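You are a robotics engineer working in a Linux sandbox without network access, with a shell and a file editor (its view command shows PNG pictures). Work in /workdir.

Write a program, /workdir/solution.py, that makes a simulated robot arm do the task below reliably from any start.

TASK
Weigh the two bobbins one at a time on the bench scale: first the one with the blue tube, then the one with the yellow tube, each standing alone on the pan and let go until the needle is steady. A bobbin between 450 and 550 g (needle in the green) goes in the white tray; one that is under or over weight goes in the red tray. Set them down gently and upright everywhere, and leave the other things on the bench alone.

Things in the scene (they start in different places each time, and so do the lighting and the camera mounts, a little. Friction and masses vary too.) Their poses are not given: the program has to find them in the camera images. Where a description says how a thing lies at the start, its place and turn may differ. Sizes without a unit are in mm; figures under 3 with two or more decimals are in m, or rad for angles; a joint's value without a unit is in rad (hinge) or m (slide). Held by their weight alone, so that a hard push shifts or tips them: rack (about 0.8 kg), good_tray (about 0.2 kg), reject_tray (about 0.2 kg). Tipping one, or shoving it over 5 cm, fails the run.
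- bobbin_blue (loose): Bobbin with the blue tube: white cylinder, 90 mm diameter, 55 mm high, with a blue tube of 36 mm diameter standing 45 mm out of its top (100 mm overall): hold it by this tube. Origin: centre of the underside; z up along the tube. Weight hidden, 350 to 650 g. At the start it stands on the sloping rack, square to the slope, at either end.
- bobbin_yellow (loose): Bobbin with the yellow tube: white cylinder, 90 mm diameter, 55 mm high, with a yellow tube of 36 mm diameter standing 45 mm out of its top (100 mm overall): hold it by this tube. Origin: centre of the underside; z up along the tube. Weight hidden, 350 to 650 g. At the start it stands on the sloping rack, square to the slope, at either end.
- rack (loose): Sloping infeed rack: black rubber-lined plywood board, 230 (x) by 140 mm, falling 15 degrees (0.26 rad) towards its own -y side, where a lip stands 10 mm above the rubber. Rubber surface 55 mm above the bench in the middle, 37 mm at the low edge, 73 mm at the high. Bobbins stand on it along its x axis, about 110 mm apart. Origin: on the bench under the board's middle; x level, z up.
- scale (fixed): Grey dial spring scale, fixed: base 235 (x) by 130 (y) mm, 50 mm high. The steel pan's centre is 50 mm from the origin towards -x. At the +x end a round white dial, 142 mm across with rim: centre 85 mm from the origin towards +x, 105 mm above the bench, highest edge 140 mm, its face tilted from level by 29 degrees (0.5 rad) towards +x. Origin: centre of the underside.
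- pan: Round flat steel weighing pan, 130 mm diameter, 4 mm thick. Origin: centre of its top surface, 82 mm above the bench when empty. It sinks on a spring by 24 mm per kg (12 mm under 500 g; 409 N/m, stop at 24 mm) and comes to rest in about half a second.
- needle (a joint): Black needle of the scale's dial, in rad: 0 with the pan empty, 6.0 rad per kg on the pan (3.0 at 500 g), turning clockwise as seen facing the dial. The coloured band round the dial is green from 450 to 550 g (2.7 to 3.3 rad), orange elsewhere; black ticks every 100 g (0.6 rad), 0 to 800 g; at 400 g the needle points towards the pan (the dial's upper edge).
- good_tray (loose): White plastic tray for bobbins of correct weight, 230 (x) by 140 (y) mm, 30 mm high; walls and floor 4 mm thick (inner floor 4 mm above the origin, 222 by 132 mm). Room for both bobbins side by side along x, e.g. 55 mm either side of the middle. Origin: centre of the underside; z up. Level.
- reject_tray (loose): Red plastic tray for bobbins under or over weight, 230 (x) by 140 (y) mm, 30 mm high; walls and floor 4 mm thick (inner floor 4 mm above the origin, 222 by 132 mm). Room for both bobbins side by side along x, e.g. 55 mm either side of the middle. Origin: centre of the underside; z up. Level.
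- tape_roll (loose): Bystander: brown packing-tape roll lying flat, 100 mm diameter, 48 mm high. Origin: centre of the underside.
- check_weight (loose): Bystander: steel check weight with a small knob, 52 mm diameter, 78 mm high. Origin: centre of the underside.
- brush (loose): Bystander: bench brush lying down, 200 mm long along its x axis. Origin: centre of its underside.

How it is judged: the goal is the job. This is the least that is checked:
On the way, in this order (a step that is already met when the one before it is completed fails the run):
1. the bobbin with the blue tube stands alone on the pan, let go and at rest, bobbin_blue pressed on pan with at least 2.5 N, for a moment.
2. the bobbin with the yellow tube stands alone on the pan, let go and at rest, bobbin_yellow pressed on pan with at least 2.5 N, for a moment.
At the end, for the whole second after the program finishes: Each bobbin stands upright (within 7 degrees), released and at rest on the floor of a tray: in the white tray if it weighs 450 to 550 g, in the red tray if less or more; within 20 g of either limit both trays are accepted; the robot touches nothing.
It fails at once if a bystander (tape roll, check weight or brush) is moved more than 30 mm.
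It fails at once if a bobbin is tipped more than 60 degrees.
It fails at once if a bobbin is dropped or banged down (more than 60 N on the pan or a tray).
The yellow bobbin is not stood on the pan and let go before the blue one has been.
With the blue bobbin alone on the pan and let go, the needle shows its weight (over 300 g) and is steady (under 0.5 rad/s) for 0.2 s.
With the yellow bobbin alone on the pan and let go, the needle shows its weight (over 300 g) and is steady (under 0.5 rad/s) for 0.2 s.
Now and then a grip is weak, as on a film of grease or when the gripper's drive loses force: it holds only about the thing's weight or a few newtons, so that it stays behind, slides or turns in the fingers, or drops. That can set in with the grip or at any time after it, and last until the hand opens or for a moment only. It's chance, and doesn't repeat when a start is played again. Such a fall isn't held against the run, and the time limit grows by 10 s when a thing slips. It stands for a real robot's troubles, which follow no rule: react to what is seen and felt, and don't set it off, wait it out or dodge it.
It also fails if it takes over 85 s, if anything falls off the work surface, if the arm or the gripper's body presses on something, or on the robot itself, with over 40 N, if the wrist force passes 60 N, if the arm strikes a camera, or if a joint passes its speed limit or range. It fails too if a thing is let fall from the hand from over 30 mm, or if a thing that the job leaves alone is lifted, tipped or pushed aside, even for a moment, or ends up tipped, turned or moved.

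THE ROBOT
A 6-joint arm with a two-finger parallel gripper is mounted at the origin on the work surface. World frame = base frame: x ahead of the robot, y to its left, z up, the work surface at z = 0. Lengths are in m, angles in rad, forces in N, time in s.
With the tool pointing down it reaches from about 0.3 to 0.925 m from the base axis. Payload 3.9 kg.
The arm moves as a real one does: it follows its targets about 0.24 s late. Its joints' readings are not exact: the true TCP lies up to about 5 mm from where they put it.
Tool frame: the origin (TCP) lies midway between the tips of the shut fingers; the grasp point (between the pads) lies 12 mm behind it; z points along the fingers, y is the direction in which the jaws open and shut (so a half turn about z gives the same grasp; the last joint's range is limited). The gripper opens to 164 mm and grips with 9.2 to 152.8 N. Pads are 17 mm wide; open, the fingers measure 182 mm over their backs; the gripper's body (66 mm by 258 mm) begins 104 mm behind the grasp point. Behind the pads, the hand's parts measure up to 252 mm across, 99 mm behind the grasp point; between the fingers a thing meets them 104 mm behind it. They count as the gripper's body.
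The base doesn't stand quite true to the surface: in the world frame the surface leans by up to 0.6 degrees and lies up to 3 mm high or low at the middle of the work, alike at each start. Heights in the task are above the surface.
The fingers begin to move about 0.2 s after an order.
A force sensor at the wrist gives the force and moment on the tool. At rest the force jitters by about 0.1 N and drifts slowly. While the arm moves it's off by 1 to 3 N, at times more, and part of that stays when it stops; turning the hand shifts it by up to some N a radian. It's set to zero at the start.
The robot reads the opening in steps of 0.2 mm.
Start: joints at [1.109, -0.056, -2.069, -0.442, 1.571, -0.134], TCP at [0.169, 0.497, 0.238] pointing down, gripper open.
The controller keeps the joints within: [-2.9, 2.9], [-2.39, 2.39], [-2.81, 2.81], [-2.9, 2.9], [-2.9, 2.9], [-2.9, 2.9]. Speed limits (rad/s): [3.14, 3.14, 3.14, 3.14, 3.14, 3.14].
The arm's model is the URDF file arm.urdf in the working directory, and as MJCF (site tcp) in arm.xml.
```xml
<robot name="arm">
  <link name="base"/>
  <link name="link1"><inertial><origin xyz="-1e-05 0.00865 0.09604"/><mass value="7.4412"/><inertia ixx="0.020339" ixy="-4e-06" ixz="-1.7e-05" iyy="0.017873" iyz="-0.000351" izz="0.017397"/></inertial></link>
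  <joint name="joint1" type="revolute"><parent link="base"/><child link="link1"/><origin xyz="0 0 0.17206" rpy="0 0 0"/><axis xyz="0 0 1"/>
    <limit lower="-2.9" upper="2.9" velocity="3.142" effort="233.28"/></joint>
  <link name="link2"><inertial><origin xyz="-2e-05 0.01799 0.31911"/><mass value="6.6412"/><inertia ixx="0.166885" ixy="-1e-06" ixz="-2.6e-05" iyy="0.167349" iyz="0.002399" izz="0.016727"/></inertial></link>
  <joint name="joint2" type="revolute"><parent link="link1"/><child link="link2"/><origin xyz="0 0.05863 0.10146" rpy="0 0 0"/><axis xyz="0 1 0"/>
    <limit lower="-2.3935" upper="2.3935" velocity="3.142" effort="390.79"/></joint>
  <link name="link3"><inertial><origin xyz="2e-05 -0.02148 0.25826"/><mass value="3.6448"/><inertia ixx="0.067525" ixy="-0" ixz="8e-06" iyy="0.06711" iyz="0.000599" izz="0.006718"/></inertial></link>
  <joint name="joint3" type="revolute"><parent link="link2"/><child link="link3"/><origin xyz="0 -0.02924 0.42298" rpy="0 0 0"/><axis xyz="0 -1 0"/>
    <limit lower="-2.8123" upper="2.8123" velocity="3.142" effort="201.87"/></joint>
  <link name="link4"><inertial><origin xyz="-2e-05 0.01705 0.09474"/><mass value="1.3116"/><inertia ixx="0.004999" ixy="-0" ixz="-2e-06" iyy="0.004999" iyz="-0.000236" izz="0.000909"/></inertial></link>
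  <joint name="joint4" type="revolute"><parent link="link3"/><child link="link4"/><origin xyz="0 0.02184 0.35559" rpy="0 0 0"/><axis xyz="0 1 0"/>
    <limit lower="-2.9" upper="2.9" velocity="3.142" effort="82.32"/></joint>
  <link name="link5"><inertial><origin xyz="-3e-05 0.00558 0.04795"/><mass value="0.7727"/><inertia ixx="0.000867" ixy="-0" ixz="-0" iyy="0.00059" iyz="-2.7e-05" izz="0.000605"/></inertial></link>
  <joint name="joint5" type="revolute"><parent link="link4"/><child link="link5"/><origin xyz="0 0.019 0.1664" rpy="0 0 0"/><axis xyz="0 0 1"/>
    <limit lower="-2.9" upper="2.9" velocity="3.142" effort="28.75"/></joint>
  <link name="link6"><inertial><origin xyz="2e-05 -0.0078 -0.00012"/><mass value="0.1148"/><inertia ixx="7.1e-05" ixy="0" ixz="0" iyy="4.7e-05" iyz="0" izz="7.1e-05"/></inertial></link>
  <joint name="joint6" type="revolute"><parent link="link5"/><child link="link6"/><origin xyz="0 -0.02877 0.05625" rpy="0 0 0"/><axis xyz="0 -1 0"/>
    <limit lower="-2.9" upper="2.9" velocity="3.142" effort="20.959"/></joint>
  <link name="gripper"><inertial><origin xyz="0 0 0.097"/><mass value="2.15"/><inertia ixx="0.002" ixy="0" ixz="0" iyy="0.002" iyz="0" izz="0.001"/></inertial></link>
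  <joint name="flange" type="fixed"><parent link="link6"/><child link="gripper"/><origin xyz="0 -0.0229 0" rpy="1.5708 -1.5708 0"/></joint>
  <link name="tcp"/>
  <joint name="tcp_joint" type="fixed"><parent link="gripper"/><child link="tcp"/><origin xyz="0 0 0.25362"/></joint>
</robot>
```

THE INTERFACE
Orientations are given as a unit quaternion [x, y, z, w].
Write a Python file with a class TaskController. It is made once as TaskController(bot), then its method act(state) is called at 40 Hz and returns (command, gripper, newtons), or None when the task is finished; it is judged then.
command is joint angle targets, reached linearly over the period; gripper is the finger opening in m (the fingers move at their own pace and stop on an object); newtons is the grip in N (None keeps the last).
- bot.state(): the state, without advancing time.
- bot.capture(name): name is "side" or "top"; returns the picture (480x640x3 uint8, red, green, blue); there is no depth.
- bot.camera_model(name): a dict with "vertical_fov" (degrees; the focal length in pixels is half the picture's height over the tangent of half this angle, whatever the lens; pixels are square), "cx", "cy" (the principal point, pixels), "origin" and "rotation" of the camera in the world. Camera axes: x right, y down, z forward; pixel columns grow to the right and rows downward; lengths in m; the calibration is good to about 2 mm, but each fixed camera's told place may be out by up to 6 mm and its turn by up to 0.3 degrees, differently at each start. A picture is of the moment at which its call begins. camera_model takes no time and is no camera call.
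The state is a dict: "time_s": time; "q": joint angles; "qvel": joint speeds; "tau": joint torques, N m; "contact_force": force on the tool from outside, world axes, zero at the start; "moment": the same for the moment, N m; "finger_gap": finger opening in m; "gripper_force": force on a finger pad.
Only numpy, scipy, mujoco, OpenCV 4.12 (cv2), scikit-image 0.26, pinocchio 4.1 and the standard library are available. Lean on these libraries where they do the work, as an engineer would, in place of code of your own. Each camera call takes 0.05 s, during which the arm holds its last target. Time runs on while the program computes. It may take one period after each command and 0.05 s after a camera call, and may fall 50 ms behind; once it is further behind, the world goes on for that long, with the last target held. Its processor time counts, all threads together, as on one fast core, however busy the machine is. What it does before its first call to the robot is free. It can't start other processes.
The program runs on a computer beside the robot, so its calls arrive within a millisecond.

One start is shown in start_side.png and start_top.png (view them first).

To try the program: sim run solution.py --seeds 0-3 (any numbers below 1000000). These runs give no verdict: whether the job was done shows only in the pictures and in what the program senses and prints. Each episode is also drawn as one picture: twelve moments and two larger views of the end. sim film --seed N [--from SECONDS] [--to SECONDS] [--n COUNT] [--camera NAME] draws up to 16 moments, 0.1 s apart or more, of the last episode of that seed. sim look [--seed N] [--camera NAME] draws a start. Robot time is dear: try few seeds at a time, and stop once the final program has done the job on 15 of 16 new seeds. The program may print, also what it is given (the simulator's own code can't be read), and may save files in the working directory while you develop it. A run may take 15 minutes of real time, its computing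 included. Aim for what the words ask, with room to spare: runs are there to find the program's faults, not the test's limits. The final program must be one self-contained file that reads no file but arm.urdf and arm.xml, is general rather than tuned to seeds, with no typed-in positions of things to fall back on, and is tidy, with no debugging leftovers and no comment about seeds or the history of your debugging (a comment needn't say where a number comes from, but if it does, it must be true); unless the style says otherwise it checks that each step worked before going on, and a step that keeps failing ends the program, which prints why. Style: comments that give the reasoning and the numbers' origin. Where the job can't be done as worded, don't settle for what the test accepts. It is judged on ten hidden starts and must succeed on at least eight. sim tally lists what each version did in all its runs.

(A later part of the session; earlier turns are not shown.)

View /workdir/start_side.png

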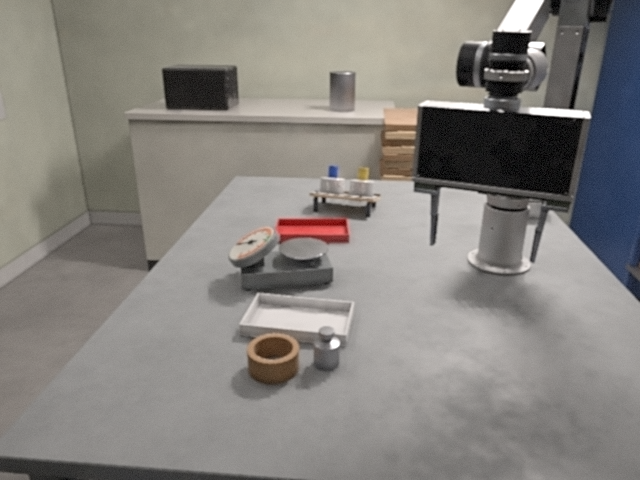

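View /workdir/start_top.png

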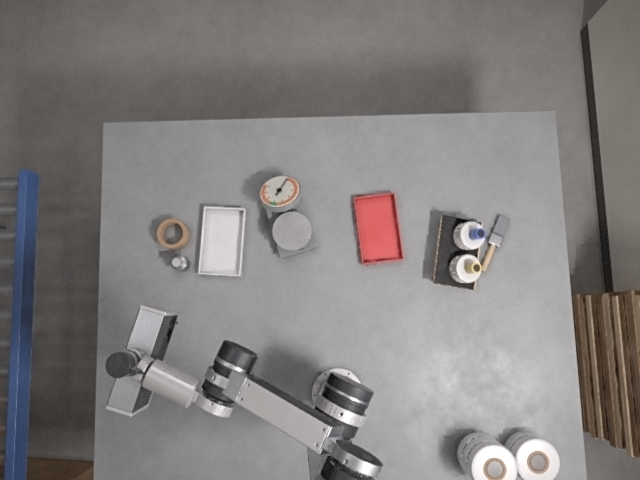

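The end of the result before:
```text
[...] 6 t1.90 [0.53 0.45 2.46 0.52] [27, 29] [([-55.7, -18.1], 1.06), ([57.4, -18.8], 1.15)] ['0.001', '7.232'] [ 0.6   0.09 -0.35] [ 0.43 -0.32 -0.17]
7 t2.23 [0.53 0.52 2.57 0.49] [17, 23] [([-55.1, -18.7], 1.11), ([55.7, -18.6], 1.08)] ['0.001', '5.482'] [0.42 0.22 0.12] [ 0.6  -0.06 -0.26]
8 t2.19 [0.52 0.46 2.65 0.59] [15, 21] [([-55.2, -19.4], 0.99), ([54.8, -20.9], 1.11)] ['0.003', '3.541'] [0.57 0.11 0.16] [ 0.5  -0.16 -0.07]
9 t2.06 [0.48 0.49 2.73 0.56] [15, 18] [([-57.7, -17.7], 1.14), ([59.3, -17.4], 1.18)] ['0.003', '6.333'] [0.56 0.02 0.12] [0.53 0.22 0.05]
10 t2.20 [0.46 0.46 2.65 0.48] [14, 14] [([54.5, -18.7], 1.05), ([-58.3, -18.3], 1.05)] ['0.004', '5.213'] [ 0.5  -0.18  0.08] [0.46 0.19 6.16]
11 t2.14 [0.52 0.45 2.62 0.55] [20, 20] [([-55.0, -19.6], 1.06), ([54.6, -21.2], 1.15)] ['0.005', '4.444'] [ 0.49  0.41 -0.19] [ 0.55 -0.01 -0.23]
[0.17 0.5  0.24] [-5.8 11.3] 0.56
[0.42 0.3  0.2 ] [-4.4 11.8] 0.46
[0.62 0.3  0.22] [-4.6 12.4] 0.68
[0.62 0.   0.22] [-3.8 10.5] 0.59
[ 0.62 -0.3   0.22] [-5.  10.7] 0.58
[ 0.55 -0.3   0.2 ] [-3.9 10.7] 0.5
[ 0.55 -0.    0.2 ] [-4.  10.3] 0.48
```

```bash
cd /workdir; cat > ctl.py <<'E'


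PERIOD = 0.025
DOWN = np.diag([1.0, -1.0, -1.0])
OPEN = 0.080
GRIP = 25.0
TIP_HEIGHT = BODY_H + 0.012
HOVER = 0.060
MIN_RADIUS = 0.33


class Slipped(Exception):
    pass


class Arm:
    LIMITS = np.array([2.85, 2.3, 2.6, 2.85, 2.85, 2.85])

    def __init__(self):
        self.model = mujoco.MjModel.from_xml_path("arm.xml")
        self.data = mujoco.MjData(self.model)

    def pose(self, q):
        self.data.qpos[:] = q
        mujoco.mj_kinematics(self.model, self.data)
        return self.data.site_xpos[0].copy(), self.data.site_xmat[0].reshape(3, 3).copy()

    def solve(self, tcp, axes, q):
        jacobian = np.zeros((6, 6))
        for _ in range(40):
            at, turned = self.pose(q)
            error = np.r_[tcp - at, cv2.Rodrigues(axes @ turned.T)[0].ravel()]
            if np.abs(error).max() < 5e-5:
                return q if np.all(np.abs(q) < self.LIMITS) else None
            mujoco.mj_comPos(self.model, self.data)
            mujoco.mj_jacSite(self.model, self.data, jacobian[:3], jacobian[3:], 0)
            step = np.linalg.solve(jacobian, error)
            q = q + step * min(1, 0.4 / np.abs(step).max())
        return None

    def hides(self, q, eye, point, radius):
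        tcp, axes = self.pose(q)
        joints = self.data.xpos[2:7]
        links = np.linspace(joints[:-1], joints[1:], 10).reshape(-1, 3)
        hand = np.array([[0, y, -z] for y in np.linspace(-0.11, 0.11, 7) for z in (HAND_BOTTOM, HAND_TOP)])
        sight = unit(point - eye)
        for parts, thickness in ((links, 0.06), (hand @ axes.T + tcp, 0.045)):
            depth = (parts - eye) @ sight
            aside = np.linalg.norm(parts - eye - np.outer(depth, sight), axis=1)
            if np.any(aside < thickness + radius * depth / np.linalg.norm(point - eye)):
                return True
        return False


def hand_axes(up, jaws):
    y = unit(jaws - up * (jaws @ up))
    return np.column_stack([np.cross(y, -up), y, -up])


def distance_to_segment(point, a, b):
    t = np.clip((point - a) @ (b - a) / max((b - a) @ (b - a), 1e-9), 0, 1)
    return np.linalg.norm(point - a - t * (b - a))


class TaskController:
    def __init__(self, bot):
        self.arm = Arm()
        self.bot = bot
        self.state = bot.state()
        self.q = np.array(self.state["q"])
        self.opening, self.grip = OPEN, GRIP
        self.holding = False
        self.job = self.work()

    def act(self, state):
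        self.state = state
        try:
            next(self.job)
        except StopIteration:
            return None
        except Failure as failure:
            print(f"Stopped at {state['time_s']:.1f} s: {failure}.")
            return None
        return self.q, self.opening, self.grip

    def say(self, text):
        print(f"{self.state['time_s']:5.1f} s  {text}")

    # ---- job
    def work(self):
        yield
        self.survey()
        for name in ("blue", "yellow"):
            yield from self.bring(name, "pan")
            kg = yield from self.weigh(name)
            tray = "white" if GOOD_KG[0] <= kg <= GOOD_KG[1] else "red"
            self.say(f"{name} weighs {kg * 1000:.0f} g: {tray} tray")
            yield from self.bring(name, tray)
        self.say("done")

    def look(self, camera="top"):
        return Picture(Camera(self.bot.camera_model(camera)), self.bot.capture(camera))

    def survey(self):
        pic = self.look()
        self.eye = pic.camera.origin
        self.offset, _ = find_hand(pic, *self.arm.pose(self.state["q"]), np.zeros(2), 0.024)
        red, _ = find_red_tray(pic)
        tubes = {name: find_tube(pic, name, WORK_AREA)[0] for name in ("blue", "yellow")}
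        self.rack, _ = find_rack(pic, [pic.camera.at_height(uv, 0.13) for uv in tubes.values()])
        self.scale, _ = find_scale(pic, [red, self.rack])
        white, _ = find_white_tray(pic, [red, self.rack, self.scale])
        self.trays = {"red": red, "white": white}
        self.pan = place(PAN_CENTRE, self.scale)
        self.tare, _ = read_dial(pic, self.scale)
        self.bobbins = {name: self.locate(pic, name) for name in tubes}
        self.say(f"offset {self.offset.round(4)} tare {self.tare:.3f}")

    def locate(self, pic, name):
        uv, _ = find_tube(pic, name, WORK_AREA)
        supports = {"rack": (np.r_[self.rack[:2], BOARD_Z], rot("z", self.rack[2]) @ rot("x", SLOPE), BOARD_X, BOARD_Y),
                    "pan": (self.pan - 0.5 * PAN_SINK * UP, rot("z", self.scale[2]), 0.04, 0.04)}
        for key, tray in self.trays.items():
            supports[key] = np.r_[tray[:2], TRAY_WALL], rot("z", tray[2]), TRAY_X - 0.04, TRAY_Y - 0.04
        supports["bench"] = np.zeros(3), np.eye(3), 2, 2
        for key, (point, axes, x, y) in supports.items():
            if np.linalg.norm(pic.camera.at_height(uv, 0.1)[:2] - point[:2]) > 0.15 and key != "bench":
                continue
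            foot, quality = fit_bobbin(pic, name, uv, point, axes)
            local = (foot - point) @ axes
            if abs(local[0]) < x and abs(local[1]) < y:
                self.say(f"{name} on {key} at {(local * 1e3).round(1)} q {quality:.2f}")
                return foot, axes, key

    def weigh(self, name):
        last = np.inf
        for _ in range(8):
            kg, contrast = read_dial(self.look(), self.scale)
            self.say(f"dial {kg:.4f} {contrast:.1f}")
            if contrast > 1.5 and kg > 0.3 and abs(kg - last) < 0.005:
                return (kg + last) / 2 - self.tare
            last = kg
            yield from self.wait(0.25)
        raise Failure(f"the needle gives no steady reading for the {name} bobbin")

    def spot(self, name, goal):
        if goal == "pan":
            return self.pan, self.scale[2]
        tray = self.trays[goal]
        other = self.bobbins["yellow" if name == "blue" else "blue"]
        ends = place(np.array([[0.053, 0, TRAY_WALL], [-0.053, 0, TRAY_WALL]]), tray)
        if other[2] == goal:
            return max(ends, key=lambda end: np.linalg.norm(end - other[0])), tray[2]
        return (max(ends, key=np.linalg.norm) if name == "blue" else ends.mean(axis=0)), tray[2]

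    def bring(self, name, goal):
        for _ in range(4):
            spot, yaw = self.spot(name, goal)
            try:
                yield from self.pick(name)
                yield from self.carry(name, spot, yaw)
                yield from self.set_down(spot, goal == "pan")
            except Slipped:
                self.say(f"{name} slipped")
            yield from self.release()
            sights = [(self.tcp()[0] * [1, 1, 0] + 0.1 * UP, 0.06)]
            if goal == "pan":
                sights.append((place(DIAL_CENTRE, self.scale), DIAL_R))
            yield from self.stand_clear(sights)
            self.bobbins[name] = self.locate(self.look(), name)
            if self.bobbins[name][2] == goal:
                return
        raise Failure(f"the {name} bobbin could not be stood on the {goal}")

    # ---- steps
    def tcp(self):
        tcp, axes = self.arm.pose(self.q)
        return tcp + np.r_[self.offset, 0], axes

    def align(self):
        yield from self.settle(0.003)
        offset, quality = find_hand(self.look(), *self.arm.pose(self.state["q"]), self.offset, 0.006)
        self.say(f"offset {(offset * 1e3).round(1)} q {quality:.2f}")
        self.offset = offset

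    def nearest_axes(self, up, jaws):
        return hand_axes(up, jaws if jaws @ self.tcp()[1][:, 1] > 0 else -jaws)

    def clearance(self, a, b, radius, ignore=None):
        things = [(self.pan, PAN_R + 0.02, PAN_CENTRE[2]), (place(DIAL_CENTRE, self.scale), DIAL_R, 0.14)]
        things += [(foot + axes[:, 2] * 0.05, BODY_R + 0.01, foot[2] + BOBBIN_H + 0.005)
                   for name, (foot, axes, _) in self.bobbins.items() if name != ignore]
        return max([0.08] + [top for at, size, top in things
                             if distance_to_segment(at[:2], a[:2], b[:2]) < size + radius])

    def travel(self, tcp, axes, height, speed, first=()):
        here, turned = first[-1] if first else self.tcp()
        way = [*first, (np.r_[here[:2], max(height, here[2])], turned)]
        if distance_to_segment(np.zeros(2), here[:2], tcp[:2]) < MIN_RADIUS - 0.03:
            way.append((np.r_[unit(unit(here[:2]) + unit(tcp[:2])) * (MIN_RADIUS + 0.1), height], axes))
        way += [(np.r_[tcp[:2], max(height, tcp[2])], axes), (tcp, axes)]
        yield from self.move(way, speed)

    def pick(self, name):
        foot, frame, _ = self.bobbins[name]
        up = frame[:, 2]
        axes = self.nearest_axes(up, frame[:, 1])
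        grasp = foot + TIP_HEIGHT * up
        hover = grasp + HOVER * up
        self.opening, self.grip = OPEN, GRIP
        yield from self.travel(hover, axes, self.clearance(self.tcp()[0], hover, 0.06) + 0.025, 0.8)
        yield from self.align()
        start = self.state["contact_force"] @ up
        yield from self.move([(hover, axes), (grasp, axes)], 0.13, lambda: self.state["contact_force"] @ up > start + 10)
        yield from self.settle(0.002)
        self.opening = 0.0
        for _ in range(60):
            yield
            if self.state["gripper_force"] > 0.8 * GRIP or self.state["finger_gap"] < 0.02:
                break
        yield from self.wait(0.15)
        self.say(f"grip gap {self.state['finger_gap']:.4f} force {self.state['gripper_force']:.1f} F {self.state['contact_force'].round(1)}")
        self.holding = True

    def carry(self, name, spot, yaw):
        here, axes = self.tcp()
        level = self.nearest_axes(UP, rot("z", yaw)[:, 1])
        height = self.clearance(here, spot, BODY_R + 0.015, name) + 0.04 + TIP_HEIGHT
        yield from self.travel(spot + (TIP_HEIGHT + 0.045) * UP, level, height, 0.6, [(here - 0.025 * axes[:, 2], axes)])
        yield from self.align()

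    def set_down(self, spot, springy):
        axes = self.tcp()[1]
        yield from self.settle(0.001)
        free = self.state["contact_force"][2]
        tcp = self.tcp()[0]
        touch = spot[2] + TIP_HEIGHT
        while self.state["contact_force"][2] < free + 4.0:
            above = tcp[2] - touch
            if above < -0.03:
                raise Failure("nothing was felt under the bobbin")
            tcp[2] -= PERIOD * (0.04 if above > 0.008 else 0.02 if springy else 0.01)
            tcp[:2] += 0.2 * (spot[:2] - tcp[:2])
            self.q = self.joints(tcp, axes, self.q)
            yield from self.tick()
        self.say(f"touch at {1e3 * (self.arm.pose(self.state['q'])[0][2] - touch):.1f} mm, xy {spot[:2].round(2)}")
        if not springy:
            self.q = np.array(self.state["q"])

    def release(self):
        self.holding = False
        self.opening = OPEN
        for _ in range(60):
            yield
            if self.state["finger_gap"] > OPEN - 0.02:
                return
        raise Failure("the gripper does not open")

    def stand_clear(self, sights):
        here, axes = self.tcp()
        lifted = here - HOVER * axes[:, 2]
        level = hand_axes(UP, axes[:, 1])
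        for distance in np.arange(0.1, 0.5, 0.03):
            for bearing in np.radians([180, 150, -150, 120, -120, 90, -90]):
                park = lifted + distance * rot("z", bearing)[:, 0]
                height = max(lifted[2], self.clearance(lifted, park, 0.06) + 0.025)
                park[2] = height
                q = self.arm.solve(park - np.r_[self.offset, 0], level, self.q)
                if (q is not None and np.hypot(*park[:2]) > MIN_RADIUS - 0.02
                        and not any(self.arm.hides(q, self.eye, *sight) for sight in sights)):
                    yield from self.travel(park, level, height, 0.8, [(lifted, axes)])
                    yield from self.settle(0.01)
                    return
        raise Failure("no place to stand clear")

    # ---- motion
    def joints(self, tcp, axes, near):
        q = self.arm.solve(tcp - np.r_[self.offset, 0], axes, near)
        if q is None:
            raise Failure(f"{tcp.round(3)} is out of reach")
        return q

    def tick(self):
        yield
        if self.holding and self.state["finger_gap"] < 2 * TUBE_R - 0.010:
            raise Slipped

    def wait(self, seconds):
        for _ in range(round(seconds / PERIOD)):
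            yield from self.tick()

    def settle(self, within):
        goal = self.arm.pose(self.q)[0]
        for _ in range(40):
            if np.linalg.norm(self.arm.pose(self.state["q"])[0] - goal) < within:
                return
            yield from self.tick()

    def move(self, way, speed, stop=lambda: False):
        start, start_axes = tcp, axes = self.tcp()
        legs, end, last = [], 0.0, 0.0
        for goal, goal_axes in way:
            shift, turn = goal - tcp, cv2.Rodrigues(goal_axes @ axes.T)[0].ravel()
            size = max(np.linalg.norm(shift), 0.3 * np.linalg.norm(turn))
            if size > 2e-4:
                span = max(1.875 * size / speed, np.sqrt(5.77 * size / 1.5), 0.15)
                begin = end - 0.4 * min(span, last)
                legs.append((begin, span, shift, turn))
                tcp, axes, end, last = goal, goal_axes, begin + span, span
        for t in np.arange(PERIOD, end + PERIOD, PERIOD):
            tcp, axes = start, start_axes
            for begin, span, shift, turn in legs:
                u = min(max((t - begin) / span, 0), 1)
                u = u ** 3 * (10 - 15 * u + 6 * u * u)
                tcp, axes = tcp + u * shift, cv2.Rodrigues(u * turn)[0] @ axes
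            self.q = self.joints(tcp, axes, self.q)
            yield from self.tick()
            if stop():
                self.q = np.array(self.state["q"])
                return
E
cat > dbg.py <<'E'


import pickle, hashlib
_T = TaskController
class _Bot:
    def __init__(s, bot): s.b = bot; s.shots = []
    def state(s): return s.b.state()
    def camera_model(s, n): return s.b.camera_model(n)
    def capture(s, n):
        st = s.b.state(); im = s.b.capture(n); s.shots.append((n, st, im)); return im
class TaskController(_T):
    def __init__(s, bot):
        super().__init__(_Bot(bot)); s.log = []
        s.tag = hashlib.md5(np.array(bot.camera_model('top')['origin']).tobytes()).hexdigest()[:5]; print('tag', s.tag)
    def act(s, st):
        r = super().act(st); s.log.append((st, s.q, s.opening, s.grip, s.holding))
        if r is None:
            pickle.dump(dict(log=s.log, shots=s.bot.shots, cam={n: s.bot.camera_model(n) for n in ('top', 'side')}), open(f'/workdir/data/r_{s.tag}.pkl', 'wb'))
        return r
E
cat vis.py ctl.py dbg.py > dev.py; sim run dev.py --seeds 0
```

```text
seed 0: ran (53.94 s, 1.37 s of it while the program computed)
  peaks (forces smoothed over 0.04 s; joint_speed as a share of its limit): {'wrist_N': 7.33, 'joint_speed': 0.54}
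  printed:
    tag 500a4
      0.0 s  blue on rack at [-58.7 -18.6  -0. ] q 1.15
      0.0 s  yellow on rack at [ 55.6 -19.   -0. ] q 1.15
      0.0 s  offset [0.0053 0.0052] tare 0.003
      3.2 s  offset [7.1 3.9] q 0.43
      5.2 s  grip gap 0.0356 force 24.9 F [ 3.2 -2.4  0.4]
      7.5 s  offset [7.8 3.7] q 0.48
      9.6 s  touch at -8.7 mm, xy [0.4  0.32]
     11.2 s  blue on pan at [1.8 0.5 0. ] q 0.57
     11.2 s  dial 0.4559 7.1
     11.6 s  dial 0.4561 7.5
     11.6 s  blue weighs 453 g: white tray
     12.8 s  offset [7.9 3.9] q 0.46
     14.7 s  grip gap 0.0356 force 25.0 F [ 3.6 -3.5  0.1]
     15.2 s  blue slipped
     17.1 s  blue on pan at [ 0.7 -0.9 -0. ] q 0.62
     18.2 s  offset [8.5 3.7] q 0.47
     20.2 s  grip gap 0.0356 force 25.0 F [ 3.5 -3.2  0.3]
     23.5 s  offset [4.2 1. ] q 0.42
     25.3 s  touch at 3.1 mm, xy [ 0.52 -0.32]
     27.0 s  blue on white at [55.4 -1.7 -0. ] q 0.63
     29.1 s  offset [8.1 4.1] q 0.39
     31.0 s  grip gap 0.0356 force 25.0 F [ 3.1 -2.4  0.9]
     31.5 s  yellow slipped
     33.5 s  yellow on rack at [ 55.5 -19.4  -0. ] q 1.15
     34.8 s  offset [8.  4.2] q 0.40
     36.7 s  grip gap 0.0356 force 25.0 F [ 3.  -2.5  0.7]
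     39.0 s  offset [8.2 3.8] q 0.48
     41.1 s  touch at -8.7 mm, xy [0.4  0.32]
     42.7 s  yellow on pan at [ 2.7 -0.7 -0. ] q 0.65
     42.7 s  dial 0.5197 3.4
     43.1 s  dial 0.5200 3.6
     43.1 s  yellow weighs 517 g: white tray
     44.3 s  offset [8.6 3.7] q 0.46
     46.2 s  grip gap 0.0356 force 25.0 F [ 3.5 -4.3  0.3]
     49.4 s  offset [5.1 1.3] q 0.45
     50.9 s  touch at 5.3 mm, xy [ 0.41 -0.3 ]
     52.5 s  yellow on white at [-50.6  -2.3  -0. ] q 0.62
     52.5 s  done
seed 0 drawn, picture: /workdir/pics/film_15_0.png
1 run
```

View /workdir/pics/film_15_0.png

```bash
cd /workdir; cat > lg.py <<'E'
import sys,pickle,numpy as np
exec(open('vis.py').read()+open('ctl.py').read())
D=pickle.load(open(f'data/r_{sys.argv[1]}.pkl','rb'));A=Arm()
for r in sys.argv[2:]:
  a,b,k=map(float,r.split(':'));print()
  for st,q,o,g,h in [l for l in D['log'] if a<=l[0]['time_s']<=b][::int(k)]:
    print('%.3f'%st['time_s'],'cmdz %.1f'%(A.pose(q)[0][2]*1e3),(A.pose(st['q'])[0]*1e3).round(1),st['contact_force'].round(1),st['moment'].round(2),o,'%.1f %.1f'%(st['finger_gap']*1e3,st['gripper_force']))
E
python lg.py 500a4 5:8:4 8:10.4:3 14.5:15.4:1 23.4:26:2 30.9:31.6:1
```

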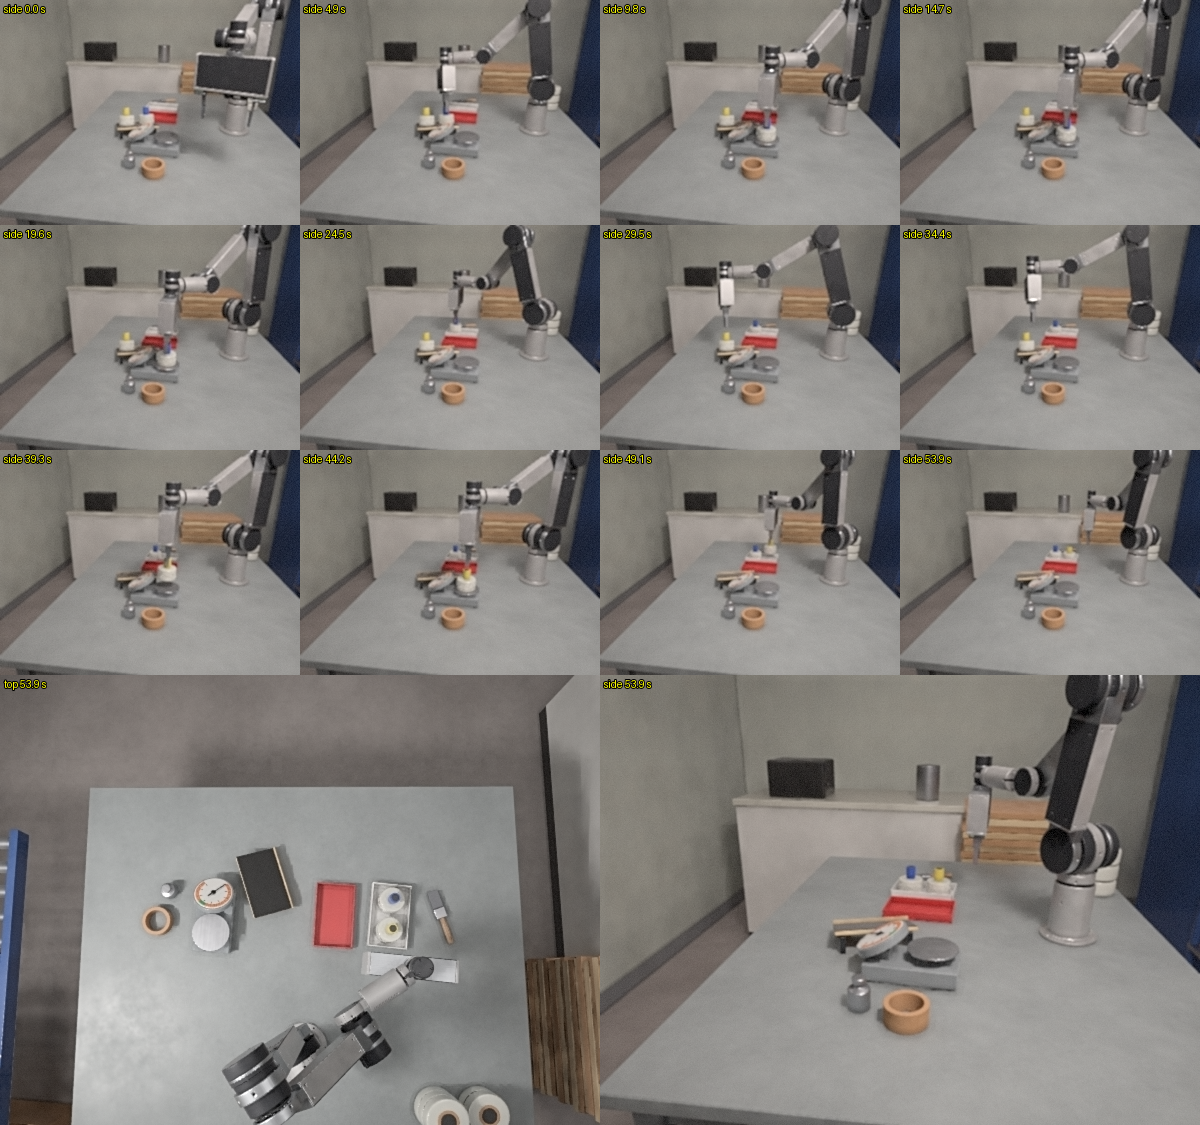

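```text

5.008 cmdz 115.0 [531.7  84.  115.1] [ 3.  -2.6  0.1] [-0.63 -0.27 -0.04] 0.0 38.1 0.3
5.108 cmdz 115.0 [531.8  84.2 115.1] [ 3.  -2.7  0.7] [-0.83 -0.33 -0.04] 0.0 35.6 24.9
5.208 cmdz 115.8 [531.8  84.2 115.1] [ 3.1 -2.5  0.5] [-0.83 -0.34 -0.04] 0.0 35.6 24.9
5.308 cmdz 126.4 [531.8  84.2 115.1] [ 3.2 -2.6  0.6] [-0.84 -0.35 -0.05] 0.0 35.6 24.9
5.408 cmdz 138.7 [530.2  84.  116. ] [ 1.8 -1.4 -6.9] [-1.02 -0.19  0.  ] 0.0 35.6 25.0
5.508 cmdz 150.4 [530.8  82.3 123.1] [ 2.7 -2.6 -4.8] [-1.02 -0.39 -0.04] 0.0 35.6 25.0
5.608 cmdz 174.8 [532.3  80.4 133.2] [ 3.4 -2.2 -4.9] [-1.06 -0.44 -0.05] 0.0 35.6 25.0
5.708 cmdz 207.4 [532.6  79.3 146.5] [ 3.3 -3.1 -6. ] [-1.1  -0.4  -0.04] 0.0 35.6 25.0
5.808 cmdz 237.7 [533.3  78.7 166.9] [ 3.5 -2.4 -5.8] [-1.06 -0.4  -0.04] 0.0 35.6 25.0
5.908 cmdz 256.7 [534.4  78.4 193. ] [ 3.7 -2.5 -4.3] [-0.98 -0.43 -0.05] 0.0 35.6 25.0
6.008 cmdz 262.1 [534.4  79.  219.2] [ 4.2 -3.4 -2.1] [-1.17 -0.5  -0.05] 0.0 35.6 25.0
6.108 cmdz 262.1 [530.9  84.8 239.2] [ 4.7 -4.9 -1.8] [-1.25 -0.53 -0.06] 0.0 35.6 25.0
6.208 cmdz 262.1 [522.9  99.4 251.4] [ 5.  -6.3 -1.7] [-1.31 -0.7  -0.09] 0.0 35.6 25.0
6.308 cmdz 262.1 [509.  124.2 257.4] [ 3.4 -6.3 -3.9] [-1.18 -0.47 -0.05] 0.0 35.6 25.0
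6.408 cmdz 262.1 [490.9 157.7 260. ] [ 3.8 -4.3 -4.2] [-0.91 -0.39 -0.05] 0.0 35.6 25.0
6.508 cmdz 262.1 [470.1 195.8 261.1] [ 1.5 -3.6 -4.8] [-0.56 -0.26 -0.05] 0.0 35.6 25.0
6.608 cmdz 262.0 [448.8 233.4 261.6] [ 2.2 -1.8 -4.5] [-0.22 -0.11 -0.04] 0.0 35.6 25.0
6.708 cmdz 255.1 [429.5 265.3 261.6] [ 3.  -1.  -3.2] [ 0.03  0.03 -0.04] 0.0 35.6 25.0
6.808 cmdz 235.0 [414.8 288.5 260. ] [ 1.2 -2.1 -4.9] [ 0.07  0.22 -0.05] 0.0 35.6 25.0
6.908 cmdz 211.0 [407.  303.2 254.5] [ 1.8 -1.3 -1.2] [ 0.12  0.02 -0.04] 0.0 35.6 25.0
7.008 cmdz 196.3 [402.6 310.5 240. ] [ 2.7 -2.9 -3. ] [-0.01 -0.02 -0.05] 0.0 35.6 25.0
7.108 cmdz 194.0 [400.2 313.9 222.4] [ 3.  -2.8 -5.3] [-0.07 -0.06 -0.05] 0.0 35.6 25.0
7.208 cmdz 194.0 [398.7 315.2 209. ] [ 3.1 -3.5 -6. ] [-0.11 -0.07 -0.04] 0.0 35.6 25.0
7.308 cmdz 194.0 [398.1 315.8 201.6] [ 3.6 -3.8 -5.4] [-0.13 -0.09 -0.05] 0.0 35.6 25.0
7.408 cmdz 194.0 [397.9 316.2 197.9] [ 3.3 -3.7 -4.8] [-0.13 -0.11 -0.05] 0.0 35.6 25.0
7.558 cmdz 194.0 [397.7 316.4 195.5] [ 3.7 -3.8 -4.6] [-0.13 -0.11 -0.04] 0.0 35.6 25.0
7.658 cmdz 192.0 [397.6 316.4 194.8] [ 3.6 -3.7 -4.6] [-0.13 -0.1  -0.05] 0.0 35.6 25.0
7.758 cmdz 188.0 [397.5 316.5 194.1] [ 3.6 -3.7 -4. ] [-0.13 -0.11 -0.05] 0.0 35.6 25.0
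7.858 cmdz 184.0 [397.3 316.6 192.2] [ 3.7 -3.9 -3.8] [-0.14 -0.1  -0.04] 0.0 35.6 25.0
7.958 cmdz 180.0 [397.  316.6 189.2] [ 3.3 -3.9 -4.3] [-0.15 -0.09 -0.04] 0.0 35.6 25.0

8.008 cmdz 178.0 [396.9 316.6 187.4] [ 3.3 -4.1 -4.3] [-0.13 -0.1  -0.04] 0.0 35.6 25.0
8.083 cmdz 175.0 [396.8 316.6 184.7] [ 3.7 -3.6 -4.3] [-0.13 -0.1  -0.04] 0.0 35.6 25.0
8.158 cmdz 172.0 [396.8 316.7 181.8] [ 3.2 -4.  -4.4] [-0.14 -0.1  -0.04] 0.0 35.6 25.0
8.233 cmdz 169.0 [396.7 316.7 178.9] [ 3.4 -3.9 -4. ] [-0.14 -0.1  -0.04] 0.0 35.6 25.0
8.308 cmdz 166.0 [396.7 316.7 176. ] [ 3.3 -4.1 -4.3] [-0.14 -0.1  -0.04] 0.0 35.6 25.0
8.383 cmdz 163.0 [396.7 316.7 173. ] [ 3.2 -3.9 -4.2] [-0.14 -0.1  -0.05] 0.0 35.6 25.0
8.458 cmdz 160.0 [396.7 316.7 170. ] [ 3.4 -3.8 -4.3] [-0.14 -0.11 -0.04] 0.0 35.6 25.0
8.533 cmdz 157.0 [396.7 316.7 167.1] [ 3.5 -3.6 -4.6] [-0.14 -0.1  -0.04] 0.0 35.6 25.0
8.608 cmdz 155.0 [396.7 316.7 164.1] [ 3.4 -4.3 -4.8] [-0.14 -0.1  -0.05] 0.0 35.6 25.0
8.683 cmdz 153.5 [396.7 316.7 161.1] [ 3.4 -4.1 -4.9] [-0.14 -0.1  -0.05] 0.0 35.6 25.0
8.758 cmdz 152.0 [396.6 316.7 158.6] [ 4.  -3.7 -4.6] [-0.14 -0.11 -0.05] 0.0 35.6 25.0
8.833 cmdz 150.5 [396.6 316.7 156.4] [ 3.4 -3.8 -4.7] [-0.14 -0.11 -0.04] 0.0 35.6 25.0
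8.908 cmdz 149.0 [396.7 316.7 154.6] [ 3.4 -4.2 -4.4] [-0.14 -0.1  -0.05] 0.0 35.6 25.0
8.983 cmdz 147.5 [396.7 316.7 152.9] [ 3.3 -4.2 -4.1] [-0.14 -0.1  -0.04] 0.0 35.6 25.0
9.058 cmdz 146.0 [396.7 316.7 151.2] [ 3.1 -4.  -4.4] [-0.14 -0.09 -0.05] 0.0 35.6 25.0
9.133 cmdz 144.5 [396.7 316.7 149.7] [ 3.5 -4.  -4.3] [-0.13 -0.1  -0.04] 0.0 35.6 25.0
9.208 cmdz 143.0 [396.7 316.7 148.1] [ 3.2 -4.3 -4.2] [-0.13 -0.09 -0.04] 0.0 35.6 25.0
9.283 cmdz 141.5 [396.7 316.7 146.7] [ 3.4 -4.  -3.3] [-0.2  -0.05 -0.05] 0.0 35.6 25.0
9.358 cmdz 140.0 [396.8 316.7 145.2] [ 3.4 -3.8 -2.9] [-0.26 -0.03 -0.05] 0.0 35.6 25.0
9.433 cmdz 138.5 [396.8 316.7 143.7] [ 3.2 -4.1 -2.1] [-0.31  0.   -0.05] 0.0 35.6 24.9
9.508 cmdz 137.0 [396.8 316.7 142.3] [ 3.1 -4.1 -1.8] [-0.35  0.02 -0.06] 0.0 35.6 24.9
9.583 cmdz 135.5 [396.9 316.7 140.8] [ 3.  -4.3 -1. ] [-0.4   0.06 -0.06] 0.0 35.6 24.9
9.658 cmdz 135.5 [396.9 316.8 139.3] [ 3.1 -4.7 -0.4] [-0.43  0.07 -0.06] 0.08 35.6 24.9
9.733 cmdz 135.5 [396.9 316.7 138. ] [ 3.  -4.2 -0.3] [-0.38  0.06 -0.07] 0.08 35.6 24.9
9.808 cmdz 135.5 [396.8 316.7 137.1] [ 2.9 -4.2  0.2] [-0.37  0.06 -0.06] 0.08 35.6 24.9
9.883 cmdz 135.5 [396.9 316.8 136.5] [ 3.6 -4.1 -0. ] [-0.14 -0.13 -0.04] 0.08 41.6 0.0
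9.958 cmdz 135.5 [396.9 316.8 136.2] [ 3.5 -4.   0.1] [-0.13 -0.12 -0.05] 0.08 51.7 0.0
10.033 cmdz 135.6 [396.8 316.7 135.9] [ 3.5 -3.8 -0. ] [-0.14 -0.11 -0.05] 0.08 62.7 0.0
10.108 cmdz 139.4 [396.8 316.7 135.8] [ 3.3 -3.8  0.1] [-0.13 -0.12 -0.05] 0.08 73.8 0.0
10.183 cmdz 151.0 [396.7 316.7 135.8] [ 4.2 -3.5 -0.1] [-0.09 -0.2  -0.05] 0.08 78.8 0.0
10.258 cmdz 167.8 [395.7 316.1 136.8] [ 2.7 -4.  -2.4] [-0.16 -0.07 -0.05] 0.08 79.7 0.0
10.333 cmdz 183.8 [395.6 316.1 142.6] [ 3.7 -4.1 -2.2] [-0.14 -0.12 -0.04] 0.08 80.0 0.0

14.508 cmdz 137.0 [398.4 316.8 137.1] [ 3.5 -3.7  0.3] [-0.13 -0.12 -0.05] 0.0 41.8 0.0
14.533 cmdz 137.0 [398.4 316.8 137.1] [ 3.6 -3.9  0.3] [-0.13 -0.12 -0.04] 0.0 38.1 0.0
14.558 cmdz 137.0 [398.4 316.8 137.1] [ 3.5 -3.5  1.6] [-0.23 -0.11 -0.04] 0.0 35.6 25.1
14.583 cmdz 137.0 [398.4 316.8 137.1] [ 3.4 -3.2  0. ] [-0.14 -0.09 -0.04] 0.0 35.6 25.0
14.608 cmdz 137.0 [398.4 316.8 137.1] [ 3.3 -3.5  0.1] [-0.13 -0.12 -0.04] 0.0 35.6 25.0
14.633 cmdz 137.0 [398.4 316.8 137.1] [ 3.5 -3.7  0.2] [-0.15 -0.12 -0.04] 0.0 35.6 25.0
14.658 cmdz 137.0 [398.4 316.8 137.1] [ 3.4 -3.5  0.1] [-0.13 -0.13 -0.04] 0.0 35.6 25.0
14.683 cmdz 137.0 [398.4 316.8 137.1] [ 3.5 -3.4  0. ] [-0.13 -0.15 -0.04] 0.0 35.6 25.0
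14.708 cmdz 137.1 [398.4 316.8 137.1] [ 3.6 -3.5  0.1] [-0.13 -0.14 -0.04] 0.0 35.6 25.0
14.733 cmdz 137.8 [398.4 316.8 137.1] [ 3.7 -3.4  0.2] [-0.12 -0.15 -0.04] 0.0 35.6 25.0
14.758 cmdz 139.4 [398.4 316.8 137.1] [ 3.7 -3.3  0.1] [-0.06 -0.15 -0.04] 0.0 35.6 17.4
14.783 cmdz 141.9 [398.4 316.8 137.1] [ 3.5 -3.2  0.2] [-0.05 -0.14 -0.04] 0.0 35.6 15.3
14.808 cmdz 145.1 [398.4 316.8 137.1] [ 3.7 -3.2  0.1] [-0.04 -0.14 -0.04] 0.0 35.8 14.7
14.833 cmdz 148.8 [398.4 316.8 137.1] [ 3.5 -3.2  0.1] [-0.03 -0.14 -0.04] 0.0 35.8 14.5
14.858 cmdz 152.5 [398.3 316.8 137.1] [ 4.9 -3.  -0.2] [ 0.02 -0.44 -0.03] 0.0 35.8 14.4
14.883 cmdz 156.0 [398.  316.6 137.2] [ 4.  -3.6 -1.7] [-0.04 -0.3  -0.04] 0.0 35.8 14.4
14.908 cmdz 159.0 [397.6 316.4 137.6] [ 3.5 -3.8 -2.8] [-0.08 -0.25 -0.05] 0.0 35.8 14.4
14.933 cmdz 161.7 [397.4 316.2 138.5] [ 3.5 -3.8 -3.3] [-0.1  -0.17 -0.05] 0.0 35.8 14.4
14.958 cmdz 164.2 [397.2 316.1 139.8] [ 3.  -3.5 -2.8] [-0.05 -0.11 -0.05] 0.0 35.8 14.4
14.983 cmdz 166.9 [397.2 316.1 141.5] [ 2.8 -3.4 -3. ] [-0.06 -0.09 -0.04] 0.0 35.8 14.4
15.008 cmdz 170.2 [397.3 316.2 143.6] [ 3.1 -5.2 -2.4] [-0.39 -0.1  -0.04] 0.0 35.8 14.4
15.033 cmdz 174.4 [397.5 316.3 145.9] [ 3.2 -4.6 -1.9] [-0.3  -0.09 -0.04] 0.0 35.8 14.4
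15.058 cmdz 179.5 [397.6 316.3 148.2] [ 3.2 -4.  -1.4] [-0.29 -0.1  -0.05] 0.0 35.6 14.4
15.083 cmdz 185.3 [397.8 316.4 150.7] [ 3.2 -3.9 -1.6] [-0.31 -0.11 -0.04] 0.0 35.6 14.4
15.108 cmdz 191.7 [397.8 316.5 153.3] [ 3.3 -4.  -1.7] [-0.31 -0.11 -0.04] 0.0 35.6 14.4
15.133 cmdz 198.4 [397.9 316.5 156. ] [ 2.6 -4.2 -2.3] [-0.29 -0.1  -0.05] 0.0 35.6 14.4
15.158 cmdz 205.4 [397.9 316.5 158.9] [ 2.9 -3.8 -2.7] [-0.22 -0.1  -0.04] 0.0 35.4 14.3
15.183 cmdz 212.3 [397.9 316.5 162.2] [ 3.4 -3.5 -2.7] [-0.18 -0.09 -0.04] 0.0 35.2 14.3
15.208 cmdz 219.0 [398.  316.5 165.8] [ 2.6 -4.3 -1.5] [-0.22 -0.03 -0.03] 0.0 33.3 1.7
15.233 cmdz 219.0 [398.1 316.6 169.9] [ 3.6 -3.7 -2. ] [-0.12 -0.09 -0.05] 0.08 25.8 0.0
15.258 cmdz 219.0 [398.3 316.7 174.4] [ 3.2 -3.9 -1.6] [-0.12 -0.11 -0.04] 0.08 18.4 0.0
15.283 cmdz 219.0 [398.5 316.8 179.2] [ 3.6 -3.6 -0.7] [-0.13 -0.13 -0.05] 0.08 11.3 0.0
15.308 cmdz 219.0 [398.7 317.  184.1] [ 2.8 -3.8 -0. ] [-0.14 -0.13 -0.05] 0.08 6.7 0.0
15.333 cmdz 219.0 [398.9 317.1 188.8] [ 3.2 -3.5  0.4] [-0.11 -0.13 -0.05] 0.08 3.9 0.0
15.358 cmdz 219.0 [399.1 317.2 193.2] [ 4.  -4.2  1.3] [-0.11 -0.14 -0.05] 0.08 2.3 0.0
15.383 cmdz 219.0 [399.2 317.3 197.2] [ 3.7 -4.3  2. ] [-0.12 -0.14 -0.05] 0.08 1.4 0.0

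23.408 cmdz 116.0 [ 508.9 -319.1  121.2] [ 3.4 -4.  -5. ] [-0.11 -0.13 -0.04] 0.0 35.6 25.0
23.458 cmdz 116.0 [ 508.8 -319.1  119.8] [ 3.5 -4.  -4.6] [-0.11 -0.14 -0.05] 0.0 35.6 25.0
23.508 cmdz 116.0 [ 508.8 -319.1  118.8] [ 3.5 -3.6 -4.7] [-0.11 -0.14 -0.04] 0.0 35.6 25.0
23.608 cmdz 116.0 [ 508.7 -319.1  117.5] [ 3.6 -4.  -4.7] [-0.11 -0.13 -0.05] 0.0 35.6 25.0
23.658 cmdz 116.0 [ 508.6 -319.1  117.1] [ 3.3 -4.1 -4.6] [-0.12 -0.13 -0.05] 0.0 35.6 25.0
23.708 cmdz 115.0 [ 508.6 -319.1  116.9] [ 3.3 -4.1 -4.5] [-0.11 -0.13 -0.04] 0.0 35.6 25.0
23.758 cmdz 113.0 [ 508.5 -319.1  116.7] [ 3.4 -4.  -4.3] [-0.11 -0.11 -0.05] 0.0 35.6 25.0
23.808 cmdz 111.0 [ 508.6 -319.1  116.4] [ 3.5 -3.9 -4.1] [-0.09 -0.11 -0.05] 0.0 35.6 25.0
23.858 cmdz 109.0 [ 508.8 -319.2  115.8] [ 3.2 -4.3 -4. ] [-0.17 -0.08 -0.05] 0.0 35.6 25.0
23.908 cmdz 107.0 [ 509.2 -319.   114.9] [ 3.6 -4.4 -4. ] [-0.13 -0.11 -0.03] 0.0 35.6 25.0
23.958 cmdz 105.0 [ 509.7 -318.7  113.6] [ 3.9 -3.9 -4.2] [-0.12 -0.12 -0.05] 0.0 35.6 25.0
24.008 cmdz 103.0 [ 510.2 -318.3  112. ] [ 3.2 -4.  -4.2] [-0.11 -0.13 -0.04] 0.0 35.6 25.0
24.058 cmdz 101.0 [ 510.8 -317.9  110.4] [ 3.4 -3.8 -4.7] [-0.11 -0.13 -0.05] 0.0 35.6 25.0
24.108 cmdz 99.0 [ 511.2 -317.5  108.6] [ 3.7 -3.5 -4.2] [-0.1  -0.14 -0.04] 0.0 35.6 25.0
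24.158 cmdz 97.0 [ 511.6 -317.2  106.7] [ 3.5 -3.8 -4. ] [-0.09 -0.15 -0.04] 0.0 35.6 25.0
24.208 cmdz 95.0 [ 511.9 -316.9  104.8] [ 3.5 -3.9 -4.3] [-0.1  -0.14 -0.05] 0.0 35.6 25.0
24.258 cmdz 93.0 [ 512.1 -316.7  102.9] [ 3.9 -3.9 -4.4] [-0.1  -0.14 -0.05] 0.0 35.6 25.0
24.308 cmdz 91.0 [ 512.3 -316.6  101. ] [ 3.6 -4.2 -4.4] [-0.1  -0.14 -0.04] 0.0 35.6 25.0
24.358 cmdz 89.0 [ 512.4 -316.5   99. ] [ 3.2 -3.9 -4.3] [-0.11 -0.14 -0.05] 0.0 35.6 25.0
24.408 cmdz 87.0 [ 512.5 -316.4   97. ] [ 3.3 -3.9 -4.3] [-0.11 -0.13 -0.04] 0.0 35.6 25.0
24.458 cmdz 85.0 [ 512.6 -316.4   95. ] [ 3.1 -4.2 -4.4] [-0.11 -0.13 -0.05] 0.0 35.6 25.0
24.508 cmdz 83.0 [ 512.7 -316.3   93.1] [ 3.3 -4.3 -4.2] [-0.1  -0.14 -0.05] 0.0 35.6 25.0
24.558 cmdz 81.0 [ 512.7 -316.3   91.1] [ 3.4 -3.8 -4. ] [-0.1  -0.14 -0.05] 0.0 35.6 25.0
24.608 cmdz 79.0 [ 512.7 -316.3   89.1] [ 3.9 -3.9 -4.1] [-0.1  -0.13 -0.04] 0.0 35.6 25.0
24.658 cmdz 77.8 [ 512.7 -316.3   87.1] [ 3.4 -3.6 -4.2] [-0.11 -0.13 -0.05] 0.0 35.6 25.0
24.708 cmdz 77.3 [ 512.8 -316.3   85.1] [ 3.2 -4.1 -4.5] [-0.11 -0.13 -0.04] 0.0 35.6 25.0
24.758 cmdz 76.8 [ 512.7 -316.2   83.2] [ 3.1 -4.  -4.9] [-0.11 -0.14 -0.05] 0.0 35.6 25.0
24.808 cmdz 76.3 [ 512.7 -316.2   81.5] [ 3.  -3.8 -4.8] [-0.1  -0.13 -0.04] 0.0 35.6 25.0
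24.858 cmdz 75.8 [ 512.7 -316.2   80.2] [ 3.8 -3.9 -4.8] [-0.11 -0.12 -0.04] 0.0 35.6 25.0
24.908 cmdz 75.3 [ 512.7 -316.2   79.1] [ 3.2 -3.8 -4.6] [-0.11 -0.13 -0.04] 0.0 35.6 25.0
24.958 cmdz 74.8 [ 512.7 -316.2   78.2] [ 3.3 -3.8 -4.6] [-0.11 -0.12 -0.05] 0.0 35.6 25.0
25.008 cmdz 74.3 [ 512.8 -316.2   77.5] [ 3.3 -4.2 -4.4] [-0.12 -0.14 -0.04] 0.0 35.6 25.0
25.058 cmdz 73.8 [ 512.8 -316.2   76.8] [ 3.6 -4.1 -4.4] [-0.11 -0.13 -0.04] 0.0 35.6 25.0
25.108 cmdz 73.3 [ 512.8 -316.2   76.1] [ 3.5 -4.  -4.8] [-0.12 -0.13 -0.05] 0.0 35.6 25.0
25.158 cmdz 72.8 [ 512.8 -316.2   75.6] [ 3.5 -4.2 -4.3] [-0.11 -0.13 -0.04] 0.0 35.6 25.0
25.208 cmdz 72.3 [ 512.8 -316.2   75. ] [ 3.6 -4.  -4.2] [-0.12 -0.12 -0.04] 0.0 35.6 25.0
25.258 cmdz 71.8 [ 512.8 -316.2   74.4] [ 3.5 -4.2 -4.5] [-0.12 -0.13 -0.04] 0.0 35.6 25.0
25.308 cmdz 74.1 [ 512.9 -316.4   74.1] [ 1.9 -3.2  1.7] [ 0.22  0.23 -0.01] 0.08 35.6 25.0
25.358 cmdz 74.1 [ 513.3 -316.6   74.1] [ 1.7 -3.3  4. ] [0.29 0.28 0.  ] 0.08 35.6 25.0
25.408 cmdz 74.1 [ 513.5 -316.7   74.1] [ 2.  -3.1  3.8] [ 0.3   0.24 -0.  ] 0.08 35.6 25.0
25.458 cmdz 74.1 [ 513.5 -316.7   74.1] [ 1.7 -3.1  3.7] [0.33 0.25 0.  ] 0.08 35.6 25.0
25.508 cmdz 74.1 [ 513.5 -316.7   74.1] [ 1.9 -3.2  3.9] [ 0.32  0.25 -0.01] 0.08 35.6 25.0
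25.558 cmdz 74.1 [ 513.4 -316.6   74. ] [ 3.5 -3.7  0.2] [-0.11 -0.14 -0.04] 0.08 38.8 0.0
25.608 cmdz 74.1 [ 513.3 -316.5   73.9] [ 3.7 -4.2  0.1] [-0.13 -0.14 -0.04] 0.08 44.8 0.0
25.658 cmdz 74.1 [ 513.2 -316.4   73.8] [ 3.6 -3.7  0. ] [-0.11 -0.14 -0.05] 0.08 51.7 0.0
25.708 cmdz 74.1 [ 513.1 -316.4   73.7] [ 3.4 -4.   0. ] [-0.11 -0.14 -0.04] 0.08 58.9 0.0
25.758 cmdz 74.7 [ 513.  -316.3   73.6] [ 3.6 -3.8  0.2] [-0.12 -0.14 -0.05] 0.08 66.4 0.0
25.808 cmdz 78.0 [ 512.9 -316.3   73.6] [ 3.6 -4.   0.1] [-0.11 -0.14 -0.04] 0.08 73.6 0.0
25.858 cmdz 84.9 [ 512.9 -316.2   73.7] [ 3.7 -3.9 -0.1] [-0.13 -0.15 -0.05] 0.08 77.9 0.0
25.908 cmdz 94.9 [ 512.5 -316.    74.1] [ 3.8 -4.1 -0.4] [-0.15 -0.18 -0.04] 0.08 79.3 0.0
25.958 cmdz 106.4 [ 512.  -315.5   75.5] [ 3.2 -4.  -1.7] [-0.1  -0.11 -0.05] 0.08 79.7 0.0

30.908 cmdz 114.9 [640.2 117.2 115. ] [ 2.8 -2.6  1.4] [-0.76 -0.28 -0.03] 0.0 35.6 25.0
30.933 cmdz 114.9 [640.2 117.2 115. ] [ 3.  -2.4  0.9] [-0.8  -0.3  -0.03] 0.0 35.6 25.0
30.958 cmdz 114.9 [640.2 117.2 115. ] [ 2.9 -2.6  1. ] [-0.81 -0.3  -0.03] 0.0 35.6 25.0
30.983 cmdz 114.9 [640.2 117.2 115. ] [ 3.  -2.6  1. ] [-0.8  -0.3  -0.04] 0.0 35.6 25.0
31.008 cmdz 115.0 [640.2 117.2 115. ] [ 3.1 -2.4  0.9] [-0.79 -0.29 -0.04] 0.0 35.6 25.0
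31.033 cmdz 115.7 [640.2 117.2 115. ] [ 3.   0.  -1.1] [-0.26 -0.28 -0.06] 0.0 35.6 25.0
31.058 cmdz 117.2 [640.1 117.2 114.9] [ 3.2 -3.2 -0. ] [-0.83 -0.36 -0.04] 0.0 35.6 25.0
31.083 cmdz 119.6 [640.1 117.2 114.9] [ 3.1 -2.9 -0.2] [-0.85 -0.35 -0.04] 0.0 35.6 25.0
31.108 cmdz 122.7 [640.1 117.2 114.9] [ 3.2 -2.8 -0.3] [-0.88 -0.35 -0.03] 0.0 35.6 25.0
31.133 cmdz 126.2 [640.1 117.2 114.9] [ 3.1 -2.9 -0.1] [-0.87 -0.36 -0.04] 0.0 35.6 25.0
31.158 cmdz 129.9 [640.1 117.2 114.9] [ 5.9 -2.9  0.5] [-0.87 -0.93 -0.2 ] 0.0 35.6 25.0
31.183 cmdz 133.2 [639.8 117.2 115. ] [ 5.2 -2.7 -2. ] [-0.94 -0.85 -0.16] 0.0 35.6 25.0
31.208 cmdz 136.1 [639.4 117.1 115.3] [ 3.8 -1.9 -4.3] [-0.95 -0.57 -0.09] 0.0 35.6 25.0
31.233 cmdz 138.7 [638.9 116.9 115.8] [ 3.4 -1.6 -5.9] [-1.07 -0.45 -0.06] 0.0 35.6 25.0
31.258 cmdz 141.0 [638.6 116.6 116.8] [ 2.8 -1.8 -6.5] [-1.12 -0.43 -0.05] 0.0 35.6 25.0
31.283 cmdz 143.5 [638.6 116.1 118.4] [ 2.9 -1.6 -6.2] [-1.1  -0.43 -0.04] 0.0 35.6 25.0
31.308 cmdz 146.7 [638.9 115.7 120.3] [ 3.4 -2.  -5.6] [-1.11 -0.45 -0.06] 0.0 35.6 25.0
31.333 cmdz 150.7 [639.3 115.2 122.6] [ 3.  -2.5 -4.1] [-1.05 -0.4  -0.04] 0.0 35.4 25.0
31.358 cmdz 155.7 [639.7 114.7 125.1] [ 3.  -2.4 -4.3] [-1.02 -0.37 -0.04] 0.0 35.4 25.0
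31.383 cmdz 161.5 [640.1 114.2 127.7] [ 3.1 -2.3 -4.5] [-0.99 -0.38 -0.04] 0.0 35.4 25.0
31.408 cmdz 168.0 [640.5 113.8 130.3] [ 3.1 -2.6 -3.9] [-0.99 -0.38 -0.04] 0.0 35.2 25.0
31.433 cmdz 175.1 [640.7 113.4 133.1] [ 3.  -3.1 -4.1] [-0.97 -0.38 -0.04] 0.0 35.0 25.0
31.458 cmdz 182.7 [640.9 113.  136.1] [ 2.6 -2.1 -4.1] [-0.98 -0.37 -0.03] 0.0 34.9 25.0
31.483 cmdz 190.4 [641.  112.7 139.4] [ 3.2 -3.7 -3.9] [-1.61 -0.61 -0.05] 0.0 33.5 21.1
31.508 cmdz 198.3 [641.5 112.2 143.3] [ 2.8 -3.  -0.2] [-0.8  -0.34 -0.05] 0.0 26.0 0.0
31.533 cmdz 198.3 [641.8 112.  147.5] [ 3.7 -2.  -0.2] [-0.67 -0.32 -0.06] 0.08 18.6 0.0
31.558 cmdz 198.3 [642.  111.8 152.1] [ 3.2 -2.4 -1.1] [-0.69 -0.3  -0.04] 0.08 11.3 0.0
31.583 cmdz 198.3 [642.2 111.7 157. ] [ 2.5 -2.2 -0.9] [-0.68 -0.29 -0.05] 0.08 6.7 0.0
```

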